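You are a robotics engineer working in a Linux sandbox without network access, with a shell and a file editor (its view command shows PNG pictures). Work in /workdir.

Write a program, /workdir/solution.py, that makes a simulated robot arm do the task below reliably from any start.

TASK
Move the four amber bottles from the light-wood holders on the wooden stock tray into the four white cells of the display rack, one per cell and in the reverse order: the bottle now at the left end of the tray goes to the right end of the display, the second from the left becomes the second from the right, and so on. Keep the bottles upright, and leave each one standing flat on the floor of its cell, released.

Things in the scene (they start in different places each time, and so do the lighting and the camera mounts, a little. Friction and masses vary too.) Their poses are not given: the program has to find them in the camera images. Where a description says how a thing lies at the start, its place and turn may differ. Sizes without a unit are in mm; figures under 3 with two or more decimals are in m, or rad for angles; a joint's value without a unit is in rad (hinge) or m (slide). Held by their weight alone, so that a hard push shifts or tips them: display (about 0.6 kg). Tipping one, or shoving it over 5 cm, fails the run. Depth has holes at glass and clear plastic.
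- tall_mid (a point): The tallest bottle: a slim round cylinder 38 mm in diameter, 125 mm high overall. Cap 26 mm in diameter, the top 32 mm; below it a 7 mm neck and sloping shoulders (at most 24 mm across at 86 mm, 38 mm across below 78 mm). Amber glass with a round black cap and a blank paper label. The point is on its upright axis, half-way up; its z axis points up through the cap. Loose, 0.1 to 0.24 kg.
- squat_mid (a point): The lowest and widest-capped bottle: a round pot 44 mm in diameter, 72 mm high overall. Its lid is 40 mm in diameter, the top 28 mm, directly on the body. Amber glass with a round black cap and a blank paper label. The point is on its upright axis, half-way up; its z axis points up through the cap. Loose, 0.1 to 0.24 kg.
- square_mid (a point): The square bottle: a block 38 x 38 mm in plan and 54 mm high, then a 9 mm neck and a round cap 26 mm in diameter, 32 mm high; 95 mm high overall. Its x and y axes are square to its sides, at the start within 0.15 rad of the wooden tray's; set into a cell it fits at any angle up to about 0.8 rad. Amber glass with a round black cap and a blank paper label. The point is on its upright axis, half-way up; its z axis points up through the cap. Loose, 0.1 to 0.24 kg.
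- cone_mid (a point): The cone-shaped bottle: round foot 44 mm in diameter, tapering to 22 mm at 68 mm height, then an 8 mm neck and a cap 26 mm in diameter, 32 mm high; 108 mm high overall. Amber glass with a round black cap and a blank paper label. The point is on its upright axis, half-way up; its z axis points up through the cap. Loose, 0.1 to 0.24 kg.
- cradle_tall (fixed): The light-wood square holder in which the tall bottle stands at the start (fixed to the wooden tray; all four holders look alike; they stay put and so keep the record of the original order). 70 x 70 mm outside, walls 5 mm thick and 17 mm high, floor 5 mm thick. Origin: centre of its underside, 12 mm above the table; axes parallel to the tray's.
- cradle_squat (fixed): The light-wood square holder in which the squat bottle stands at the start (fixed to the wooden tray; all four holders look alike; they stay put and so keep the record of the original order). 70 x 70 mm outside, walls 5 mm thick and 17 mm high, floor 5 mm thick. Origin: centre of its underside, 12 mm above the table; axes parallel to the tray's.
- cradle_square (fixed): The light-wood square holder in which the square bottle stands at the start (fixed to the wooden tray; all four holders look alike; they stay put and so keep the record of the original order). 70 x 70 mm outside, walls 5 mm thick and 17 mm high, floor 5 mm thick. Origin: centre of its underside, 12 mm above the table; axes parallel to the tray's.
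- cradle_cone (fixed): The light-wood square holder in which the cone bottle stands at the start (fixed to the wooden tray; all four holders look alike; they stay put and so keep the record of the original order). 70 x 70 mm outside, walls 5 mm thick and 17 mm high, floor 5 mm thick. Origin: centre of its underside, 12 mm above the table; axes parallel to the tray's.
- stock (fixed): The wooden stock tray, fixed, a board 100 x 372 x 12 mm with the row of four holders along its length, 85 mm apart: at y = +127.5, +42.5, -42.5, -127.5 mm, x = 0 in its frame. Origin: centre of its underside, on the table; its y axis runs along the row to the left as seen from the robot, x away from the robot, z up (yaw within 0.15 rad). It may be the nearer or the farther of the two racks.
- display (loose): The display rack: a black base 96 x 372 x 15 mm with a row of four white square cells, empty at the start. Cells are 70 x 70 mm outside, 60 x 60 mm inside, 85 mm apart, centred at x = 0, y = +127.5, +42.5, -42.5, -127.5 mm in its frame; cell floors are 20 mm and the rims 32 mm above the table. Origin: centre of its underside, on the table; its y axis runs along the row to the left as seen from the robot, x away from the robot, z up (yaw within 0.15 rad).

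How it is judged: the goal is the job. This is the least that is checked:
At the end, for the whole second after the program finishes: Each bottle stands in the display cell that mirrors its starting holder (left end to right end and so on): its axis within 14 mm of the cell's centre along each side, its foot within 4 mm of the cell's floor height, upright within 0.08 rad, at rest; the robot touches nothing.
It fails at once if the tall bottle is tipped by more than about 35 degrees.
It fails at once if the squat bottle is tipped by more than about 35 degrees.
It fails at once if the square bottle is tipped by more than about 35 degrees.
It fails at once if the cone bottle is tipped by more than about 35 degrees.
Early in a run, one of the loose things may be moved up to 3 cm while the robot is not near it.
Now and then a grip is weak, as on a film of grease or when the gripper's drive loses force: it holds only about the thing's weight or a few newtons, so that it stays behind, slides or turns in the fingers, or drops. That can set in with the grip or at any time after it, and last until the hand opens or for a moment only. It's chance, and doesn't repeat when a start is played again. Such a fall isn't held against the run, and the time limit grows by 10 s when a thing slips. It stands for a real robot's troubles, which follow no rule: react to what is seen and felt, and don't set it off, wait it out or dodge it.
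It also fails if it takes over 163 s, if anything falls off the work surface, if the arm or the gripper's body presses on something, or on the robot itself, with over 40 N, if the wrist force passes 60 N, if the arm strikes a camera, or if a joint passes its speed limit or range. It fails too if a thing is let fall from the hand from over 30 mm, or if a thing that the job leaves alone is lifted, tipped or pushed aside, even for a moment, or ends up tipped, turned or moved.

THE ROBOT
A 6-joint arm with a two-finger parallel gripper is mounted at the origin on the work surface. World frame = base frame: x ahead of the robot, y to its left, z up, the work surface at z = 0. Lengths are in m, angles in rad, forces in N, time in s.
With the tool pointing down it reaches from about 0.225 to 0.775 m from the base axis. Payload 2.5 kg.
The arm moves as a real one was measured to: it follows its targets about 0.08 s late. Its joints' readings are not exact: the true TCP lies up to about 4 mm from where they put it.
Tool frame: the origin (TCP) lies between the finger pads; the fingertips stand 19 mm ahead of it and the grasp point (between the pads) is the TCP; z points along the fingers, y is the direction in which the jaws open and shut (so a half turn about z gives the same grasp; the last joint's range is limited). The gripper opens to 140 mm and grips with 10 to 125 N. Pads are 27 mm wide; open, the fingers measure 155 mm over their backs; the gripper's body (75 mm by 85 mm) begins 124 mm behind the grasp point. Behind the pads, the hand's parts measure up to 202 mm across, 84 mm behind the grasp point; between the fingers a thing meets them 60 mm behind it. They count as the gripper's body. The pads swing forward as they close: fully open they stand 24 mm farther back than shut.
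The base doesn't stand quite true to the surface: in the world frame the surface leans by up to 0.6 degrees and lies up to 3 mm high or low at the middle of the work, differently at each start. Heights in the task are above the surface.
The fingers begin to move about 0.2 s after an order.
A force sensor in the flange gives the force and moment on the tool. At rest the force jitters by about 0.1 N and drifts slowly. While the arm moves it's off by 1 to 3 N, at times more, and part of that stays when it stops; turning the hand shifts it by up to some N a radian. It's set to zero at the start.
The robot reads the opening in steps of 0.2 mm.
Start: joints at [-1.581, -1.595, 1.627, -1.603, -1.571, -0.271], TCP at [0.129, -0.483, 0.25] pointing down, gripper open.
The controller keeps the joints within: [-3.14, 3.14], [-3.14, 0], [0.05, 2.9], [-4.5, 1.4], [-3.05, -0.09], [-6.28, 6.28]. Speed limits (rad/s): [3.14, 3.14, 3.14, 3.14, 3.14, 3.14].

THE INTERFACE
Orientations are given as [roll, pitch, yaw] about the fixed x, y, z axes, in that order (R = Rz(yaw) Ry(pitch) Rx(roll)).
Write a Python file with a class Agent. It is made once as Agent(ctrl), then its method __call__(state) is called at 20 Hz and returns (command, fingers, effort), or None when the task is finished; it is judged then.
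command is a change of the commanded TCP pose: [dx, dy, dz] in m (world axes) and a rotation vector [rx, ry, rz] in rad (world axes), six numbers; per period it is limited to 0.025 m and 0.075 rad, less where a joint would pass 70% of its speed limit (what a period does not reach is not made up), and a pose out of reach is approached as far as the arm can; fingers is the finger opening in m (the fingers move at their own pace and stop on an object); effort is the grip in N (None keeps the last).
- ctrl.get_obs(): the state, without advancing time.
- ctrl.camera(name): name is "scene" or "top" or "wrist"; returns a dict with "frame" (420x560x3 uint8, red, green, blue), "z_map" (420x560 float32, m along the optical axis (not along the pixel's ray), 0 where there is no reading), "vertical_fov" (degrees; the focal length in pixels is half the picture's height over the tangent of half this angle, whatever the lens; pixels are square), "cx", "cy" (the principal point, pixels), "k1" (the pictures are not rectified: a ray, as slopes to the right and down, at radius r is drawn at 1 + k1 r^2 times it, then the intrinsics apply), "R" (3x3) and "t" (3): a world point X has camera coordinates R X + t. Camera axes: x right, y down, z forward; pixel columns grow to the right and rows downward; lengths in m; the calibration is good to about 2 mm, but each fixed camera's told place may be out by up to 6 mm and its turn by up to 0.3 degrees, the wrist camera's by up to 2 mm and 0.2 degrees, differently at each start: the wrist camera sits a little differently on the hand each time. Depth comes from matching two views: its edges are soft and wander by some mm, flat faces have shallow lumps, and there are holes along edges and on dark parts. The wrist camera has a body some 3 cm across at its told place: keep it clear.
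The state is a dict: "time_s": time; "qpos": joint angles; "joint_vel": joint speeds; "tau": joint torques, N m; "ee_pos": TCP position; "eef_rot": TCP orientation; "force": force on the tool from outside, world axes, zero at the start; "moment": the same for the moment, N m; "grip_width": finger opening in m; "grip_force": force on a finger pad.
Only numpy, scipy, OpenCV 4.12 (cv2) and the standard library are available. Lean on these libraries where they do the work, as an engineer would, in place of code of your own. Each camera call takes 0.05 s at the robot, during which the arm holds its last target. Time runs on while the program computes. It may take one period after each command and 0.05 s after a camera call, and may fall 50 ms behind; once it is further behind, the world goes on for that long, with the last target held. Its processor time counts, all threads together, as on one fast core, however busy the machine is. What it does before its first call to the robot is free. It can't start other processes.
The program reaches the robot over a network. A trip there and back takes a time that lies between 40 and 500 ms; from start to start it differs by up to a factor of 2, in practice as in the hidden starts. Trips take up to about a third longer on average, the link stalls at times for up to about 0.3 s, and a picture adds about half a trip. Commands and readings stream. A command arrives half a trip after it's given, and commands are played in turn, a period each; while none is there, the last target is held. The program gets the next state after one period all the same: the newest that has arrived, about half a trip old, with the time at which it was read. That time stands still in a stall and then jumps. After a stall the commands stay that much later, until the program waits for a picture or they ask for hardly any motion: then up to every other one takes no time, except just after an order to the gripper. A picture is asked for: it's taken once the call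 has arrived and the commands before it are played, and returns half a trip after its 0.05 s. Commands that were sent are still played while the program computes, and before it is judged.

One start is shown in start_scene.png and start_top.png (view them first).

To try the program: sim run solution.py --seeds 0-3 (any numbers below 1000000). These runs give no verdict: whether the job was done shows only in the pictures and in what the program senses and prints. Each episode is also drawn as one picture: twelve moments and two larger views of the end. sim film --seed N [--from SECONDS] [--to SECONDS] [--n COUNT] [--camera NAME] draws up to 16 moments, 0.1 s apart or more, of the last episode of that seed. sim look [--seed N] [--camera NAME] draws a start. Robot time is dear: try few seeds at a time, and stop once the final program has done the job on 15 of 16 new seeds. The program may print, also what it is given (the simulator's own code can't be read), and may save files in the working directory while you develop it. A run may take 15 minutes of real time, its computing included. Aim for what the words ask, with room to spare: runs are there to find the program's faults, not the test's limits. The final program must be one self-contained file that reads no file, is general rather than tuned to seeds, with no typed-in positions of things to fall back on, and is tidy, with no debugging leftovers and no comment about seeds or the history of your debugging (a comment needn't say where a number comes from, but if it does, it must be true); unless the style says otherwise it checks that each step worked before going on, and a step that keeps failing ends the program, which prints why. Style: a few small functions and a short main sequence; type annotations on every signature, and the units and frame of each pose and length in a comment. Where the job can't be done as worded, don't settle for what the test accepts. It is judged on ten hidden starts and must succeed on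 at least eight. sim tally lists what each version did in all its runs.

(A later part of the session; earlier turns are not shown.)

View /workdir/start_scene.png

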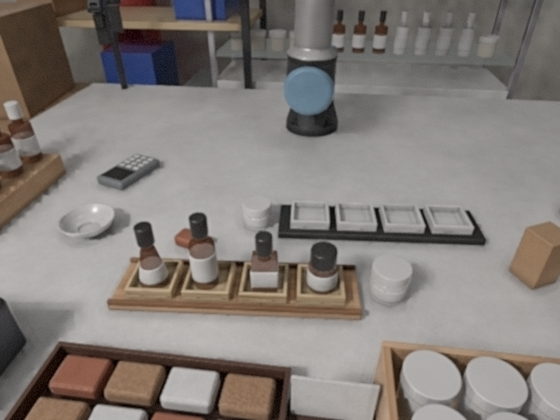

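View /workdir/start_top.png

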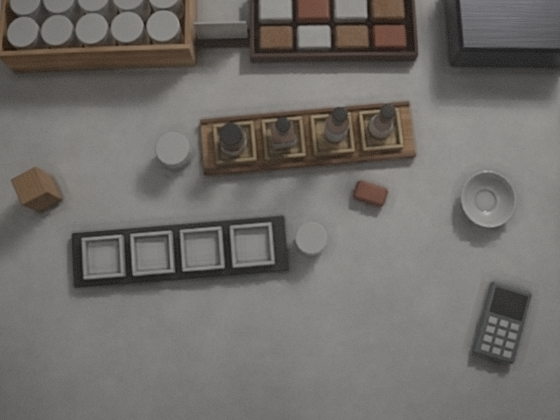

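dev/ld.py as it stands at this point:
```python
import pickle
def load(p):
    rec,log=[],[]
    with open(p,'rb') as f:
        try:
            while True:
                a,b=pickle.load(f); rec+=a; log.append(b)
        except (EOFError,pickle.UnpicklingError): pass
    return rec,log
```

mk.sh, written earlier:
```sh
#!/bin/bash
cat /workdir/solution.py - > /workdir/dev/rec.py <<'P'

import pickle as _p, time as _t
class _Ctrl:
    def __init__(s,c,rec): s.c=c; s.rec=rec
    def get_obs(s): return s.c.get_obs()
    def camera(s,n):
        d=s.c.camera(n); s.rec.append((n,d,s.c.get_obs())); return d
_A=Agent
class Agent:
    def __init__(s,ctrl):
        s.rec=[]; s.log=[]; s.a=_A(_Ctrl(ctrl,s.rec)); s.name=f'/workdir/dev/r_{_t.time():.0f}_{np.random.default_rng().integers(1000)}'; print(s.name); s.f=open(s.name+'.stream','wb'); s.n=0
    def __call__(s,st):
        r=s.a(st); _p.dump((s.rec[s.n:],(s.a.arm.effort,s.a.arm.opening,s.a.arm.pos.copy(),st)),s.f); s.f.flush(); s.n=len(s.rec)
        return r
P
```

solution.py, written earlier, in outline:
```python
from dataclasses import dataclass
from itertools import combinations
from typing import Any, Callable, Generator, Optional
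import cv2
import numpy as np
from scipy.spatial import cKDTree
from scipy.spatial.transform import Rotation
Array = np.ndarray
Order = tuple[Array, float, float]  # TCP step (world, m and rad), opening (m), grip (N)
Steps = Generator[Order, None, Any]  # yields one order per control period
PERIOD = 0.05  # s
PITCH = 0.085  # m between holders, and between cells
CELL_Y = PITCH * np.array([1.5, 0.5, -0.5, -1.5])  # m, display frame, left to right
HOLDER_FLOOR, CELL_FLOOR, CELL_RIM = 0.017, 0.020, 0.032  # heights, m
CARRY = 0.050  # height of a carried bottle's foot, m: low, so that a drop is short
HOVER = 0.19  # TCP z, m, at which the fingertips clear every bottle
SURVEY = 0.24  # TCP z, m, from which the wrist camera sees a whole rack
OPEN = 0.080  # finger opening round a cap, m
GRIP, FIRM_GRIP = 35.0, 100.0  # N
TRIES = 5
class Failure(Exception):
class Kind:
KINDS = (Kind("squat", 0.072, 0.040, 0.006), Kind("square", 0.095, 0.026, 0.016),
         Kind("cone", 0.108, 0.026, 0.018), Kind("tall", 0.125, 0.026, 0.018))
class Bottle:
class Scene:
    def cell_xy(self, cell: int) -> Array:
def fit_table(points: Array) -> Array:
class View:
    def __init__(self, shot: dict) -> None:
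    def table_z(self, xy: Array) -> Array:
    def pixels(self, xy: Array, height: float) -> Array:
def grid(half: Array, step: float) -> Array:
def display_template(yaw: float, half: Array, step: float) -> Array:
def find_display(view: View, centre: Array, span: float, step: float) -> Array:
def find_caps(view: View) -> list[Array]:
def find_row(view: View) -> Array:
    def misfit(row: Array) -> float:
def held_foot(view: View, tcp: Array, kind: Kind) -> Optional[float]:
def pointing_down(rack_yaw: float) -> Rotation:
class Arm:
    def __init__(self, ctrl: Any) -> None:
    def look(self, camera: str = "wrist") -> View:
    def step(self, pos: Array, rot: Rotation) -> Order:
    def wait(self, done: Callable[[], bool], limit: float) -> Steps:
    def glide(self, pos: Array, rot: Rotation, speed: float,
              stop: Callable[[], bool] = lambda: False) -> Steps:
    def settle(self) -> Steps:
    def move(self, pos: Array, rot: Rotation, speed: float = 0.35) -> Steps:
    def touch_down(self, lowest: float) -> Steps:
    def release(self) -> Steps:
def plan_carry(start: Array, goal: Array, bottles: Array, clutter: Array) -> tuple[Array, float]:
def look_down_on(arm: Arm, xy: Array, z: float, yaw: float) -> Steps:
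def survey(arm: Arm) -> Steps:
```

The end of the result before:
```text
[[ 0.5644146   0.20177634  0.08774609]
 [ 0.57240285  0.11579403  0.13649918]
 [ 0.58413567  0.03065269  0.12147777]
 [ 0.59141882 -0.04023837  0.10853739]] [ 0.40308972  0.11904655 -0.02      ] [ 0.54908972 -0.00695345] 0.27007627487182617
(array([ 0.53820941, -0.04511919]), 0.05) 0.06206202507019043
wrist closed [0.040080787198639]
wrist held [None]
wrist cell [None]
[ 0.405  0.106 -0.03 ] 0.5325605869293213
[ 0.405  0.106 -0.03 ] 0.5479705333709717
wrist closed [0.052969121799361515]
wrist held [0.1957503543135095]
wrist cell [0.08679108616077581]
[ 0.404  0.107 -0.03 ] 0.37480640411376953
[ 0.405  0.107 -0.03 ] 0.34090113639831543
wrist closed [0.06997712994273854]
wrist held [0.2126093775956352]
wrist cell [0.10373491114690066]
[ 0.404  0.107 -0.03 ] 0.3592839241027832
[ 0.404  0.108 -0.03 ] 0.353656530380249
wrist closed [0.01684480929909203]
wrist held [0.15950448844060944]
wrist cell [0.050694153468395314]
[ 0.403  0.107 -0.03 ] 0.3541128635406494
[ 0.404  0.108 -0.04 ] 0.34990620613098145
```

```bash
cd /workdir; dev/mk.sh; time sim run dev/rec.py --seeds 2-5
```

```text
seed 2: ran (59.73 s, 3.24 s of it while the program computed)
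  peaks (forces smoothed over 0.04 s; joint_speed as a share of its limit): {'wrist_N': 11.34, 'joint_speed': 0.31}
  printed:
    /workdir/dev/r_1799220429_545
      6.9833 [ 0.484 -0.184] 0.0159 (array([ 0.55198658, -0.18209753]), 0.05) [0.72 0.12]
      foot 0.0459 shift [-0.0003  0.0002]
      down 0.019056890013328373 0.018476269866596312
    squat: 2.9 mm off centre, foot -1.1 mm
      21.2833 [ 0.501 -0.105] 0.0156 (array([ 0.53496166, -0.09544767]), 0.05) [0.709 0.035]
      foot 0.0477 shift [0.    0.001]
      down 0.018754573024665724 0.018257552404027058
    cone: 0.4 mm off centre, foot -1.4 mm
      34.6333 [ 0.508 -0.018] 0.0153 (array([ 0.60252828, -0.03343582]), 0.05) [ 0.698 -0.049]
      foot 0.0489 shift [0.    0.001]
      down 0.018558248127481664 0.017938775143491126
    tall: 2.1 mm off centre, foot -1.7 mm
      47.05 [0.52  0.063] 0.0156 (array([ 0.63262607, -0.09500511]), 0.05) [ 0.686 -0.133]
      foot 0.0503 shift [0.0003 0.0008]
      down 0.01897692524859762 0.018332365706524897
    square: 1.4 mm off centre, foot -1.5 mm
    done: all four bottles were seen standing in their cells
seed 3: ran (56.45 s, 3.16 s of it while the program computed)
  peaks (forces smoothed over 0.04 s; joint_speed as a share of its limit): {'wrist_N': 14.42, 'joint_speed': 0.32}
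  printed:
    /workdir/dev/r_1799220429_979
      5.8083 [ 0.648 -0.219] 0.0165 (array([ 0.59499415, -0.20738778]), 0.05) [ 0.502 -0.016]
      foot 0.0517 shift [ 0.001 -0.001]
      down 0.01979560071629688 0.019801260726123163
    square: 0.9 mm off centre, foot -0.6 mm
      18.4917 [ 0.649 -0.14 ] 0.0166 (array([ 0.57171876, -0.12130505]), 0.05) [ 0.495 -0.103]
      foot 0.0517 shift [-0.001  0.002]
      down 0.01976920568657589 0.019724949318985774
    squat: 1.0 mm off centre, foot -0.4 mm
      30.4583 [ 0.65  -0.053] 0.0163 (array([ 0.54768361, -0.1599449 ]), 0.05) [ 0.485 -0.186]
      foot 0.0525 shift [0.    0.002]
      down 0.01971505116210219 0.019490385421758086
    cone: 0.9 mm off centre, foot -0.7 mm
      43.1167 [0.645 0.037] 0.0164 (array([ 0.54074998, -0.24636936]), 0.05) [ 0.477 -0.27 ]
      foot 0.0529 shift [-0.001  0.   ]
      down 0.0196772953624319 0.0194998118999362
    tall: 2.2 mm off centre, foot -0.6 mm
    done: all four bottles were seen standing in their cells
seed 4: ran (60.03 s, 3.52 s of it while the program computed)
  peaks (forces smoothed over 0.04 s; joint_speed as a share of its limit): {'wrist_N': 11.25, 'joint_speed': 0.33}
  printed:
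    /workdir/dev/r_1799220429_306
      7.0333 [ 0.431 -0.08 ] 0.0167 (array([ 0.48028005, -0.07226217]), 0.05) [0.69  0.155]
      foot 0.0511 shift [ 0.001 -0.001]
      down 0.01992975310912018 0.019690103092163375
    tall: 1.8 mm off centre, foot -0.4 mm
      20.5333 [0.441 0.   ] 0.0168 (array([0.5618409 , 0.03456136]), 0.05) [0.682 0.069]
      foot 0.0504 shift [0.    0.001]
      down 0.01998879468159273 0.019635433324353788
    squat: 0.5 mm off centre, foot -0.3 mm
      33.025 [0.45  0.088] 0.0167 (array([0.56205665, 0.0364579 ]), 0.05) [ 0.674 -0.015]
      foot 0.0503 shift [-0.001  0.002]
      down 0.01998896512833924 0.019716794388219813
    square: 2.2 mm off centre, foot -0.4 mm
      46.5917 [0.463 0.165] 0.0167 (array([ 0.61349788, -0.06735308]), 0.05) [ 0.664 -0.099]
      foot 0.05 shift [0.    0.001]
      down 0.01997523374969991 0.01976147802517926
    cone: 1.2 mm off centre, foot -0.3 mm
    done: all four bottles were seen standing in their cells
seed 5: ran (58.13 s, 3.21 s of it while the program computed)
  peaks (forces smoothed over 0.04 s; joint_speed as a share of its limit): {'wrist_N': 19.42, 'joint_speed': 0.38}
  printed:
    /workdir/dev/r_1799220429_213
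      6.7167 [ 0.552 -0.094] 0.0163 (array([ 0.49345447, -0.0889628 ]), 0.05) [0.435 0.236]
      foot 0.0473 shift [-0.0003 -0.0008]
      down 0.019624252551712296 0.01937495469237316
    tall: 1.6 mm off centre, foot -0.7 mm
      21.3 [ 0.562 -0.019] 0.0165 (array([0.50275585, 0.01588583]), 0.05) [0.424 0.151]
    squat: not held; looking for it again
    squat: 4.4 mm off centre, foot -0.4 mm
      31.1083 [0.563 0.073] 0.0164 (array([0.48676794, 0.0698837 ]), 0.05) [0.411 0.067]
      foot 0.0506 shift [0.    0.002]
      down 0.01963515545171103 0.01964394757370931
    cone: 1.9 mm off centre, foot -0.6 mm
      44.4083 [0.569 0.154] 0.0164 (array([0.46398797, 0.00833968]), 0.05) [ 0.399 -0.017]
      foot 0.0522 shift [-0.001  0.002]
      down 0.01984694819698138 0.0198006912385688
    square: 1.3 mm off centre, foot -0.5 mm
    done: all four bottles were seen standing in their cells
seed 2 drawn, picture: /workdir/pics/film_8_2.png
seed 3 drawn, picture: /workdir/pics/film_8_3.png
seed 4 drawn, picture: /workdir/pics/film_8_4.png
seed 5 drawn, picture: /workdir/pics/film_8_5.png
4 run

real	1m52.664s
user	0m0.041s
sys	0m0.008s
```

```bash
cd /workdir; cat > dev/ev.py <<'E'
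import sys,numpy as np; sys.path.insert(0,'/workdir/dev'); from ld import load
np.set_printoptions(precision=3,suppress=True,linewidth=170)
for p in sys.argv[1:]:
    rec,log=load(p); print(p); t0=None
    for e,o,c,s in log:
        if o==0 and t0 is None and s['grip_force']>0: t0=s['time_s']; tr=[]
        if t0 is not None:
            if o==0: tr.append((s['time_s']-t0,s['grip_force'],s['grip_width'],e))
            else:
                tr=np.array(tr); d=np.flatnonzero(np.abs(np.diff(tr[1:,1]))>1.5)
                print(f"  t={t0:.1f} dur {tr[-1,0]:.1f} F {tr[min(2,len(tr)-1),1]:.1f} w {tr[-1,2]:.4f}",' '.join(f"{tr[i+2,0]:.2f}:{tr[i+2,1]:.0f}" for i in d)); t0=None
E
python3 dev/ev.py dev/r_*.stream; python3 -c "
import sys;sys.path.insert(0,'dev');from ld import load;import numpy as np
np.set_printoptions(precision=4,suppress=True,linewidth=170)
for e,o,c,s in load('dev/r_1799220429_213.stream')[1]:
    if 23<s['time_s']<28: print(s['time_s'],e,s['ee_pos'],s['force'].round(1),s['grip_width'],round(s['grip_force'],1))
"
```

View /workdir/pics/film_8_5.png

```text
dev/r_1799220429_213.stream
  t=9.2 dur 7.5 F 35.0 w 0.0242 
  t=23.9 dur 2.3 F 35.0 w 0.0338 2.00:16 2.05:41 2.15:104
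  t=33.7 dur 6.4 F 35.6 w 0.0242 
  t=47.0 dur 6.6 F 34.9 w 0.0242 
dev/r_1799220429_306.stream
  t=9.4 dur 6.8 F 34.0 w 0.0244 
  t=23.0 dur 5.8 F 34.2 w 0.0380 
  t=35.7 dur 6.4 F 34.4 w 0.0242 
  t=49.1 dur 6.5 F 34.1 w 0.0244 
dev/r_1799220429_545.stream
  t=9.4 dur 7.2 F 34.8 w 0.0377 
  t=23.7 dur 6.6 F 35.1 w 0.0242 
  t=36.9 dur 5.9 F 34.4 w 0.0242 
  t=49.4 dur 6.1 F 35.3 w 0.0244 0.45:31 0.51:28
dev/r_1799220429_979.stream
  t=8.4 dur 5.9 F 35.9 w 0.0242 
  t=20.9 dur 5.4 F 35.0 w 0.0377 
  t=33.0 dur 5.8 F 34.6 w 0.0242 
  t=45.4 dur 6.8 F 34.8 w 0.0242 
23.0083 35.0 [ 0.5618 -0.0192  0.1205] [ 2.3  0.5 -0.8] 0.08004 0.0
23.0583 35.0 [ 0.5618 -0.0192  0.1116] [ 2.2  0.  -1.3] 0.08004 0.0
23.1083 35.0 [ 0.5617 -0.0191  0.1033] [ 1.9 -0.5 -1. ] 0.08004 0.0
23.1667 35.0 [ 0.5617 -0.0191  0.0949] [ 0.4 -0.2 -0.5] 0.08004 0.0
23.2083 35.0 [ 0.5616 -0.0191  0.09  ] [ 1.   0.3 -0. ] 0.08004 0.0
23.2667 35.0 [ 0.5616 -0.0191  0.0848] [ 0.3  0.2 -0.7] 0.08004 0.0
23.3167 35.0 [ 0.5615 -0.0191  0.0823] [ 0.5  0.4 -1. ] 0.08004 0.0
23.3667 35.0 [ 0.5616 -0.0191  0.0813] [ 0.9 -0.4  0.1] 0.08004 0.0
23.4167 35.0 [ 0.5617 -0.0191  0.0811] [ 1.1 -0.1  0.5] 0.08004 0.0
23.4667 35.0 [ 0.5617 -0.0191  0.0811] [ 1.5 -0.1  0.7] 0.08004 0.0
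23.5167 35.0 [ 0.5618 -0.0191  0.0812] [1.1 0.1 0.6] 0.08004 0.0
23.5667 35.0 [ 0.5618 -0.0192  0.0812] [ 1.2 -0.1  0.9] 0.08004 0.0
23.6083 35.0 [ 0.5618 -0.0191  0.0812] [ 1.  -0.5  0.4] 0.08004 0.0
23.6667 35.0 [ 0.5618 -0.0191  0.0812] [ 1.1 -0.3  0.5] 0.08004 0.0
23.7167 35.0 [ 0.5618 -0.0191  0.0812] [ 1.1 -0.4  0.5] 0.08004 0.0
23.7583 35.0 [ 0.5618 -0.0192  0.0812] [ 1.1 -0.3  0.3] 0.07590000000000001 0.0
23.8167 35.0 [ 0.5618 -0.0192  0.0812] [ 1.  -0.1  0.4] 0.06187 0.0
23.8667 35.0 [ 0.5618 -0.0191  0.0812] [ 1.1 -0.5  0.4] 0.04922 0.0
23.9167 35.0 [ 0.5619 -0.0192  0.0813] [-4.5  1.  18.3] 0.037950000000000005 34.9
23.9667 35.0 [ 0.5621 -0.0192  0.0816] [ 1.2 -0.4  4.6] 0.037950000000000005 35.0
24.0083 35.0 [ 0.5621 -0.0192  0.0816] [ 0.9 -0.4  4.3] 0.037950000000000005 35.0
24.0667 35.0 [ 0.562  -0.0192  0.0816] [ 1.4 -0.6  2.9] 0.037950000000000005 35.0
24.1167 35.0 [ 0.5618 -0.0191  0.0819] [ 1.  -0.9 -2.2] 0.037950000000000005 34.6
24.1583 35.0 [ 0.5615 -0.0191  0.083 ] [ 0.8 -1.  -2.6] 0.037950000000000005 34.6
24.2167 35.0 [ 0.5615 -0.0191  0.0866] [ 0.6 -0.1 -2.3] 0.037950000000000005 34.6
24.2667 35.0 [ 0.5615 -0.0191  0.0912] [ 1.4 -0.7 -2.2] 0.037950000000000005 34.6
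24.3167 35.0 [ 0.5616 -0.0191  0.0965] [ 1.   0.5 -2.1] 0.037950000000000005 34.6
24.3667 35.0 [ 0.5617 -0.0191  0.1019] [ 0.8 -0.5 -1.5] 0.037950000000000005 34.6
24.4167 35.0 [ 0.5618 -0.0191  0.1069] [ 1.9 -0.3 -1.1] 0.037950000000000005 34.6
24.45 35.0 [ 0.5618 -0.0192  0.1098] [ 1.4  0.6 -1.7] 0.037950000000000005 34.6
24.5083 35.0 [ 0.5619 -0.0192  0.1132] [ 1.1 -0.4 -1.1] 0.037950000000000005 34.6
24.5667 35.0 [ 0.5614 -0.0189  0.1145] [ 2.4 -0.8 -1.9] 0.037950000000000005 34.6
24.6167 35.0 [ 0.5597 -0.0179  0.1146] [ 2.5 -1.3 -2. ] 0.037950000000000005 34.6
24.6667 35.0 [ 0.5565 -0.0161  0.1146] [ 2.7 -1.2 -1.5] 0.037950000000000005 34.6
24.7167 35.0 [ 0.552  -0.0134  0.1145] [ 2.6 -0.2 -1.8] 0.037950000000000005 34.6
24.7667 35.0 [ 0.5465 -0.0102  0.1145] [ 2.9  0.1 -1.9] 0.037950000000000005 34.6
24.8167 35.0 [ 0.5403 -0.0065  0.1145] [ 2.6 -1.2 -1.4] 0.037950000000000005 34.6
24.8667 35.0 [ 0.5337 -0.0025  0.1146] [ 2.3 -1.2 -1.8] 0.037950000000000005 34.6
24.9167 35.0 [0.527  0.0015 0.1146] [ 1.3  0.2 -1.5] 0.037950000000000005 34.6
24.9667 35.0 [0.5206 0.0053 0.1146] [ 1.7 -0.2 -0.3] 0.037950000000000005 34.6
25.0167 35.0 [0.5147 0.0088 0.1146] [ 1.2 -0.  -0.7] 0.037950000000000005 34.6
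25.0667 35.0 [0.5098 0.0117 0.1147] [ 1.6  0.5 -1.9] 0.037950000000000005 34.6
25.1083 35.0 [0.5066 0.0137 0.1147] [ 2.  -0.4 -1. ] 0.037950000000000005 34.6
25.15 35.0 [0.5044 0.015  0.1147] [ 1.  -0.9 -1.5] 0.037950000000000005 34.6
25.2083 35.0 [0.5029 0.016  0.1148] [ 2.1 -1.  -1.4] 0.037950000000000005 34.6
25.2667 35.0 [0.5018 0.0174 0.1147] [ 2.1 -1.1 -1.3] 0.037950000000000005 34.6
25.3167 35.0 [0.5004 0.0197 0.1146] [ 1.8 -1.2 -1.9] 0.037950000000000005 34.6
25.3667 35.0 [0.4984 0.023  0.1146] [ 2.4 -0.7 -1.1] 0.037950000000000005 34.6
25.4167 35.0 [0.4959 0.0275 0.1146] [ 1.7 -0.5 -0.7] 0.037950000000000005 34.6
25.4667 35.0 [0.4928 0.0328 0.1146] [ 2.9 -0.9 -1.9] 0.037950000000000005 34.6
25.5083 35.0 [0.4898 0.0379 0.1146] [ 2.1 -1.1 -1.3] 0.037950000000000005 34.6
25.5667 35.0 [0.4852 0.0457 0.1146] [ 2.6  0.  -1.3] 0.037950000000000005 34.6
25.6167 35.0 [0.4809 0.0531 0.1146] [ 1.7 -0.4 -1. ] 0.037950000000000005 34.6
25.6583 35.0 [0.4772 0.0596 0.1146] [ 3.4 -0.2 -1.5] 0.037950000000000005 34.6
25.7167 35.0 [0.4716 0.069  0.1146] [ 3.3 -0.3 -0.8] 0.037950000000000005 34.6
25.7667 35.0 [0.4668 0.0773 0.1146] [ 1.8 -0.3 -1.1] 0.037950000000000005 34.6
25.8167 35.0 [0.4619 0.0857 0.1146] [ 1.6 -0.4 -1.7] 0.037950000000000005 34.5
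25.8667 35.0 [0.457  0.0941 0.1146] [ 2.3 -0.1 -1.5] 0.037950000000000005 34.5
25.9167 100.0 [0.4522 0.1023 0.1146] [ 1.  -0.4 -1.5] 0.03887 15.6
25.9667 100.0 [0.4475 0.1102 0.1147] [ 1.2 -0.5 -1.9] 0.03726 41.0
26.0167 100.0 [0.4431 0.1178 0.1146] [ 1.8 -0.1 -1.3] 0.03726 41.0
26.0667 100.0 [0.4389 0.1249 0.1146] [ 0.4 -0.4 -0.6] 0.03381 103.7
26.1083 100.0 [0.4358 0.1303 0.1147] [ 1.4 -0.  -1.1] 0.03381 103.6
26.1667 100.0 [0.4318 0.137  0.1147] [ 0.3  0.4 -0.6] 0.03381 103.6
26.2167 100.0 [0.429  0.1418 0.1147] [ 0.7  2.3 -1.4] 0.03381 103.7
26.2583 100.0 [0.4276 0.1441 0.1147] [ 0.9  1.3 -1.6] 0.03381 103.7
26.3167 35.0 [0.4271 0.1451 0.1147] [ 1.6  0.1 -2. ] 0.03381 103.7
26.3667 35.0 [0.427  0.1452 0.1147] [ 2.   0.1 -1.8] 0.03381 103.7
26.4167 35.0 [0.427  0.1452 0.1147] [ 2.1 -0.1 -2. ] 0.03381 103.7
26.4583 35.0 [0.427  0.1452 0.1146] [ 1.9 -0.1 -1.6] 0.03381 103.7
26.5083 35.0 [0.427  0.1451 0.1146] [ 1.6 -0.3 -1.6] 0.03381 103.7
26.5583 35.0 [0.427  0.1451 0.1146] [ 1.8 -0.4 -1.6] 0.03381 103.7
26.6083 35.0 [0.427  0.1451 0.1146] [ 1.9 -0.1 -1.5] 0.03381 103.7
26.65 35.0 [0.427  0.1451 0.1146] [ 1.9 -0.5 -1.6] 0.03657 55.6
26.7167 35.0 [0.4271 0.1451 0.1147] [ 2.  -0.3  0. ] 0.05198 0.0
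26.7667 35.0 [0.4271 0.1451 0.1147] [ 2.  -0.  -0.1] 0.06463 0.0
26.8167 35.0 [0.4271 0.1451 0.1147] [ 1.6 -0.1  0.1] 0.07705000000000001 0.0
26.8667 35.0 [0.4271 0.1451 0.1147] [ 2.  -0.1 -0.2] 0.07981 0.0
26.9167 35.0 [0.4271 0.1451 0.1147] [ 1.8 -0.1 -0.4] 0.08004 0.0
26.95 35.0 [0.4271 0.1451 0.1147] [ 1.8 -0.   0.2] 0.08004 0.0
27.0083 35.0 [0.427  0.1451 0.1151] [ 2.1  0.2 -0.9] 0.08004 0.0
27.0667 35.0 [0.4269 0.1451 0.117 ] [ 2.7 -1.  -1.8] 0.08004 0.0
27.1 35.0 [0.4269 0.1451 0.1191] [ 2.2 -0.7 -0.7] 0.08004 0.0
27.1667 35.0 [0.4269 0.1451 0.1254] [ 1.6 -0.1 -0.7] 0.08004 0.0
27.2167 35.0 [0.427  0.1451 0.1316] [1.  0.7 0.4] 0.08004 0.0
27.2667 35.0 [0.427  0.1451 0.1388] [ 0.9  0.4 -0.9] 0.08004 0.0
27.3167 35.0 [0.4271 0.1451 0.1465] [1.6 0.7 0.1] 0.08004 0.0
27.3667 35.0 [0.4272 0.1451 0.1545] [ 1.3  0.1 -0.8] 0.08004 0.0
27.4 35.0 [0.4272 0.1451 0.1598] [ 1.5 -0.4 -1. ] 0.08004 0.0
27.4583 35.0 [0.4272 0.1451 0.1686] [ 2.8 -0.3 -0.2] 0.08004 0.0
27.5167 35.0 [0.4273 0.1451 0.1765] [ 1.8 -0.2  1. ] 0.08004 0.0
27.5667 35.0 [0.4273 0.1451 0.1822] [ 2.2 -0.2  1.3] 0.08004 0.0
27.6167 35.0 [0.4273 0.1451 0.1864] [ 1.3 -1.2  1. ] 0.08004 0.0
27.6667 35.0 [0.4274 0.1451 0.1889] [ 1.  -0.8  1.4] 0.08004 0.0
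27.7167 35.0 [0.4277 0.1455 0.1899] [ 0.6 -1.   0. ] 0.08004 0.0
27.7667 35.0 [0.4289 0.1467 0.1901] [ 0.7 -1.2  0.2] 0.08004 0.0
27.8167 35.0 [0.4311 0.1489 0.1901] [ 0.9 -0.8 -0.8] 0.08004 0.0
27.8667 35.0 [0.4341 0.1517 0.1901] [ 0.4 -1.  -0.7] 0.08004 0.0
27.9167 35.0 [0.438  0.1554 0.1901] [ 1.6  0.2 -0.6] 0.08004 0.0
27.9667 35.0 [0.4426 0.1598 0.1901] [2.1 0.1 1.2] 0.08004 0.0
```

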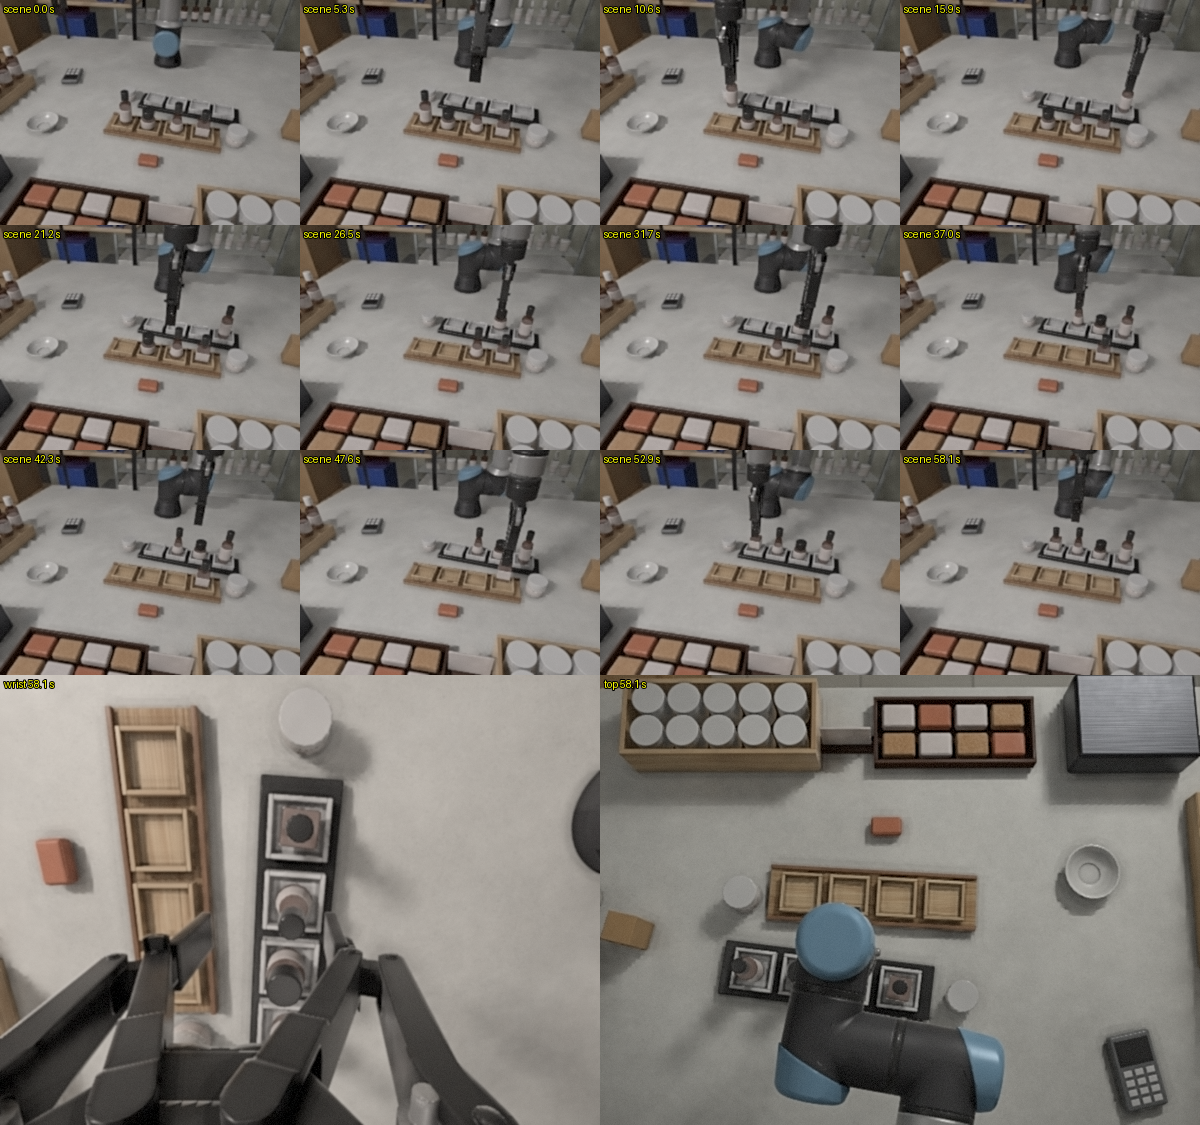

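```bash
cd /workdir; cat > dev/t.py <<'E'
import sys,glob;sys.path[:0]=['dev','.'];from ld import load
from solution import *
np.set_printoptions(precision=1,suppress=True,linewidth=170)
def fit_cap(view,guess,cap):
    pts=np.dstack([view.xy,view.height]); pts=pts[np.linalg.norm(pts-guess,axis=2)<cap]
    top=(np.linalg.norm(pts-guess,axis=1)<.007)
    for _ in range(5):
        c=pts[top].mean(0); a=np.linalg.eigh(np.cov(pts[top].T))[1][:,0]; a*=np.sign(a[2])
        top=(np.abs((pts-c)@a)<.001)&(np.linalg.norm(pts-c,axis=1)<cap/2+.002)
    return c,a,top.sum()
for p in sorted(glob.glob('dev/r_*.stream')):
    rec,log=load(p); H=[];S=[]
    for n,d,o in rec[3:]:
        v=View(d); ee=o['ee_pos']; R=Rotation.from_euler('xyz',o['eef_rot'])
        if o['grip_force']>5:
            h=held_foot(v,ee,KINDS[0])+.072; c,a,k=fit_cap(v,np.r_[ee[:2],h],.04 if o['grip_width']>.03 else .026)
            H.append([*(R.inv().apply(np.r_[c[:2]-ee[:2],0])[:2]*1000),*np.degrees(R.inv().apply(a)[:2]),k,o['grip_width']*1000])
        else:
            for g in find_caps(v):
                if np.linalg.norm(g[:2]+v.t@v.R[:,:2])<.03:
                    c,a,k=fit_cap(v,g,.04 if g[2]<.1 else .026); S.append([*((c-g)*1000),*np.degrees(a[:2]),k])
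    print(np.c_[np.array(H)[:6],np.array(S)[:6]])
E
python3 dev/t.py
```

```text
[[   0.     1.     0.7   -0.7  863.    24.2    0.1    0.1    0.1    0.3    0.5  713. ]
 [   0.2    0.6    0.7    0.2  904.    24.2    0.1    0.2    0.     1.3    0.2  768. ]
 [   0.2    0.7    0.5   -0.   867.    24.2    0.3    0.1    0.1   -0.4   -0.1 1050. ]
 [  -0.2    0.5    0.2   -0.3  874.    24.2    0.2    0.1    0.1    0.3    0.  1090. ]
 [   0.1    1.1    0.3    0.7  762.    24.2   -0.2    0.3    0.1   -1.3   -0.   500. ]
 [   0.5    1.    -0.1    0.2  730.    24.2    0.2    0.1    0.1    0.4   -0.   489. ]]
[[  -0.1    0.2    0.1   -0.1  846.    24.4    0.5   -0.2    0.1    0.4   -1.2  719. ]
 [   0.1    0.1   -0.1    0.3  845.    24.4    0.3   -0.4    0.    -0.4   -0.8  709. ]
 [  -0.2    0.9   -0.1    0.5 2125.    38.    -0.1   -0.3    0.1    0.4   -0.9  992. ]
 [  -0.1    0.9   -0.2    0.2 2155.    38.     0.3   -0.2    0.1    0.2   -0.1  986. ]
 [   0.2   -0.     0.5   -0.1  883.    24.2    0.4    0.1    0.1    0.8   -1.1  593. ]
 [   0.3    0.     0.3    0.2  880.    24.2    0.6   -0.2    0.     0.3   -2.3  618. ]]
[[   0.8    1.4    0.4    0.2 2006.    37.7    0.2   -0.4    0.1   -0.2   -0.2 1008. ]
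 [   0.5    1.4    0.3    0.2 2108.    37.7    0.7   -0.2    0.1    0.4    0.1 1057. ]
 [   0.5    1.4    0.4    0.3  777.    24.2    0.6   -0.1    0.1    0.4    0.1  473. ]
 [   0.4    1.1   -0.3   -0.1  775.    24.2    0.3   -0.3    0.1   -1.    -0.5  512. ]
 [   0.9    1.2    0.5    0.1  838.    24.2    0.    -0.     0.1   -1.4    0.4  698. ]
 [   0.9    0.8    0.6    0.2  840.    24.2    0.8   -0.     0.    -0.1   -0.1  738. ]]
[[   0.4   -0.     1.2    0.3  792.    24.2    0.8    0.1   -0.1    0.2   -0.6  594. ]
 [   0.3    0.7    0.2   -0.2  734.    24.2    0.6    0.    -0.    -1.     0.5  610. ]
 [  -0.4    1.3   -0.1    0.4 2045.    37.7    0.3   -0.3    0.     0.    -0.7 1062. ]
 [  -0.3    0.4    0.1   -0.2 2116.    37.7    0.2   -0.1    0.1    0.1   -0.6 1050. ]
 [   0.2    0.1    0.5   -0.4  860.    24.2   -0.2    0.     0.1   -0.3   -2.3  500. ]
 [   0.2    0.3    0.3   -0.6  844.    24.2    0.2    0.     0.1    1.2   -0.4  508. ]]
```

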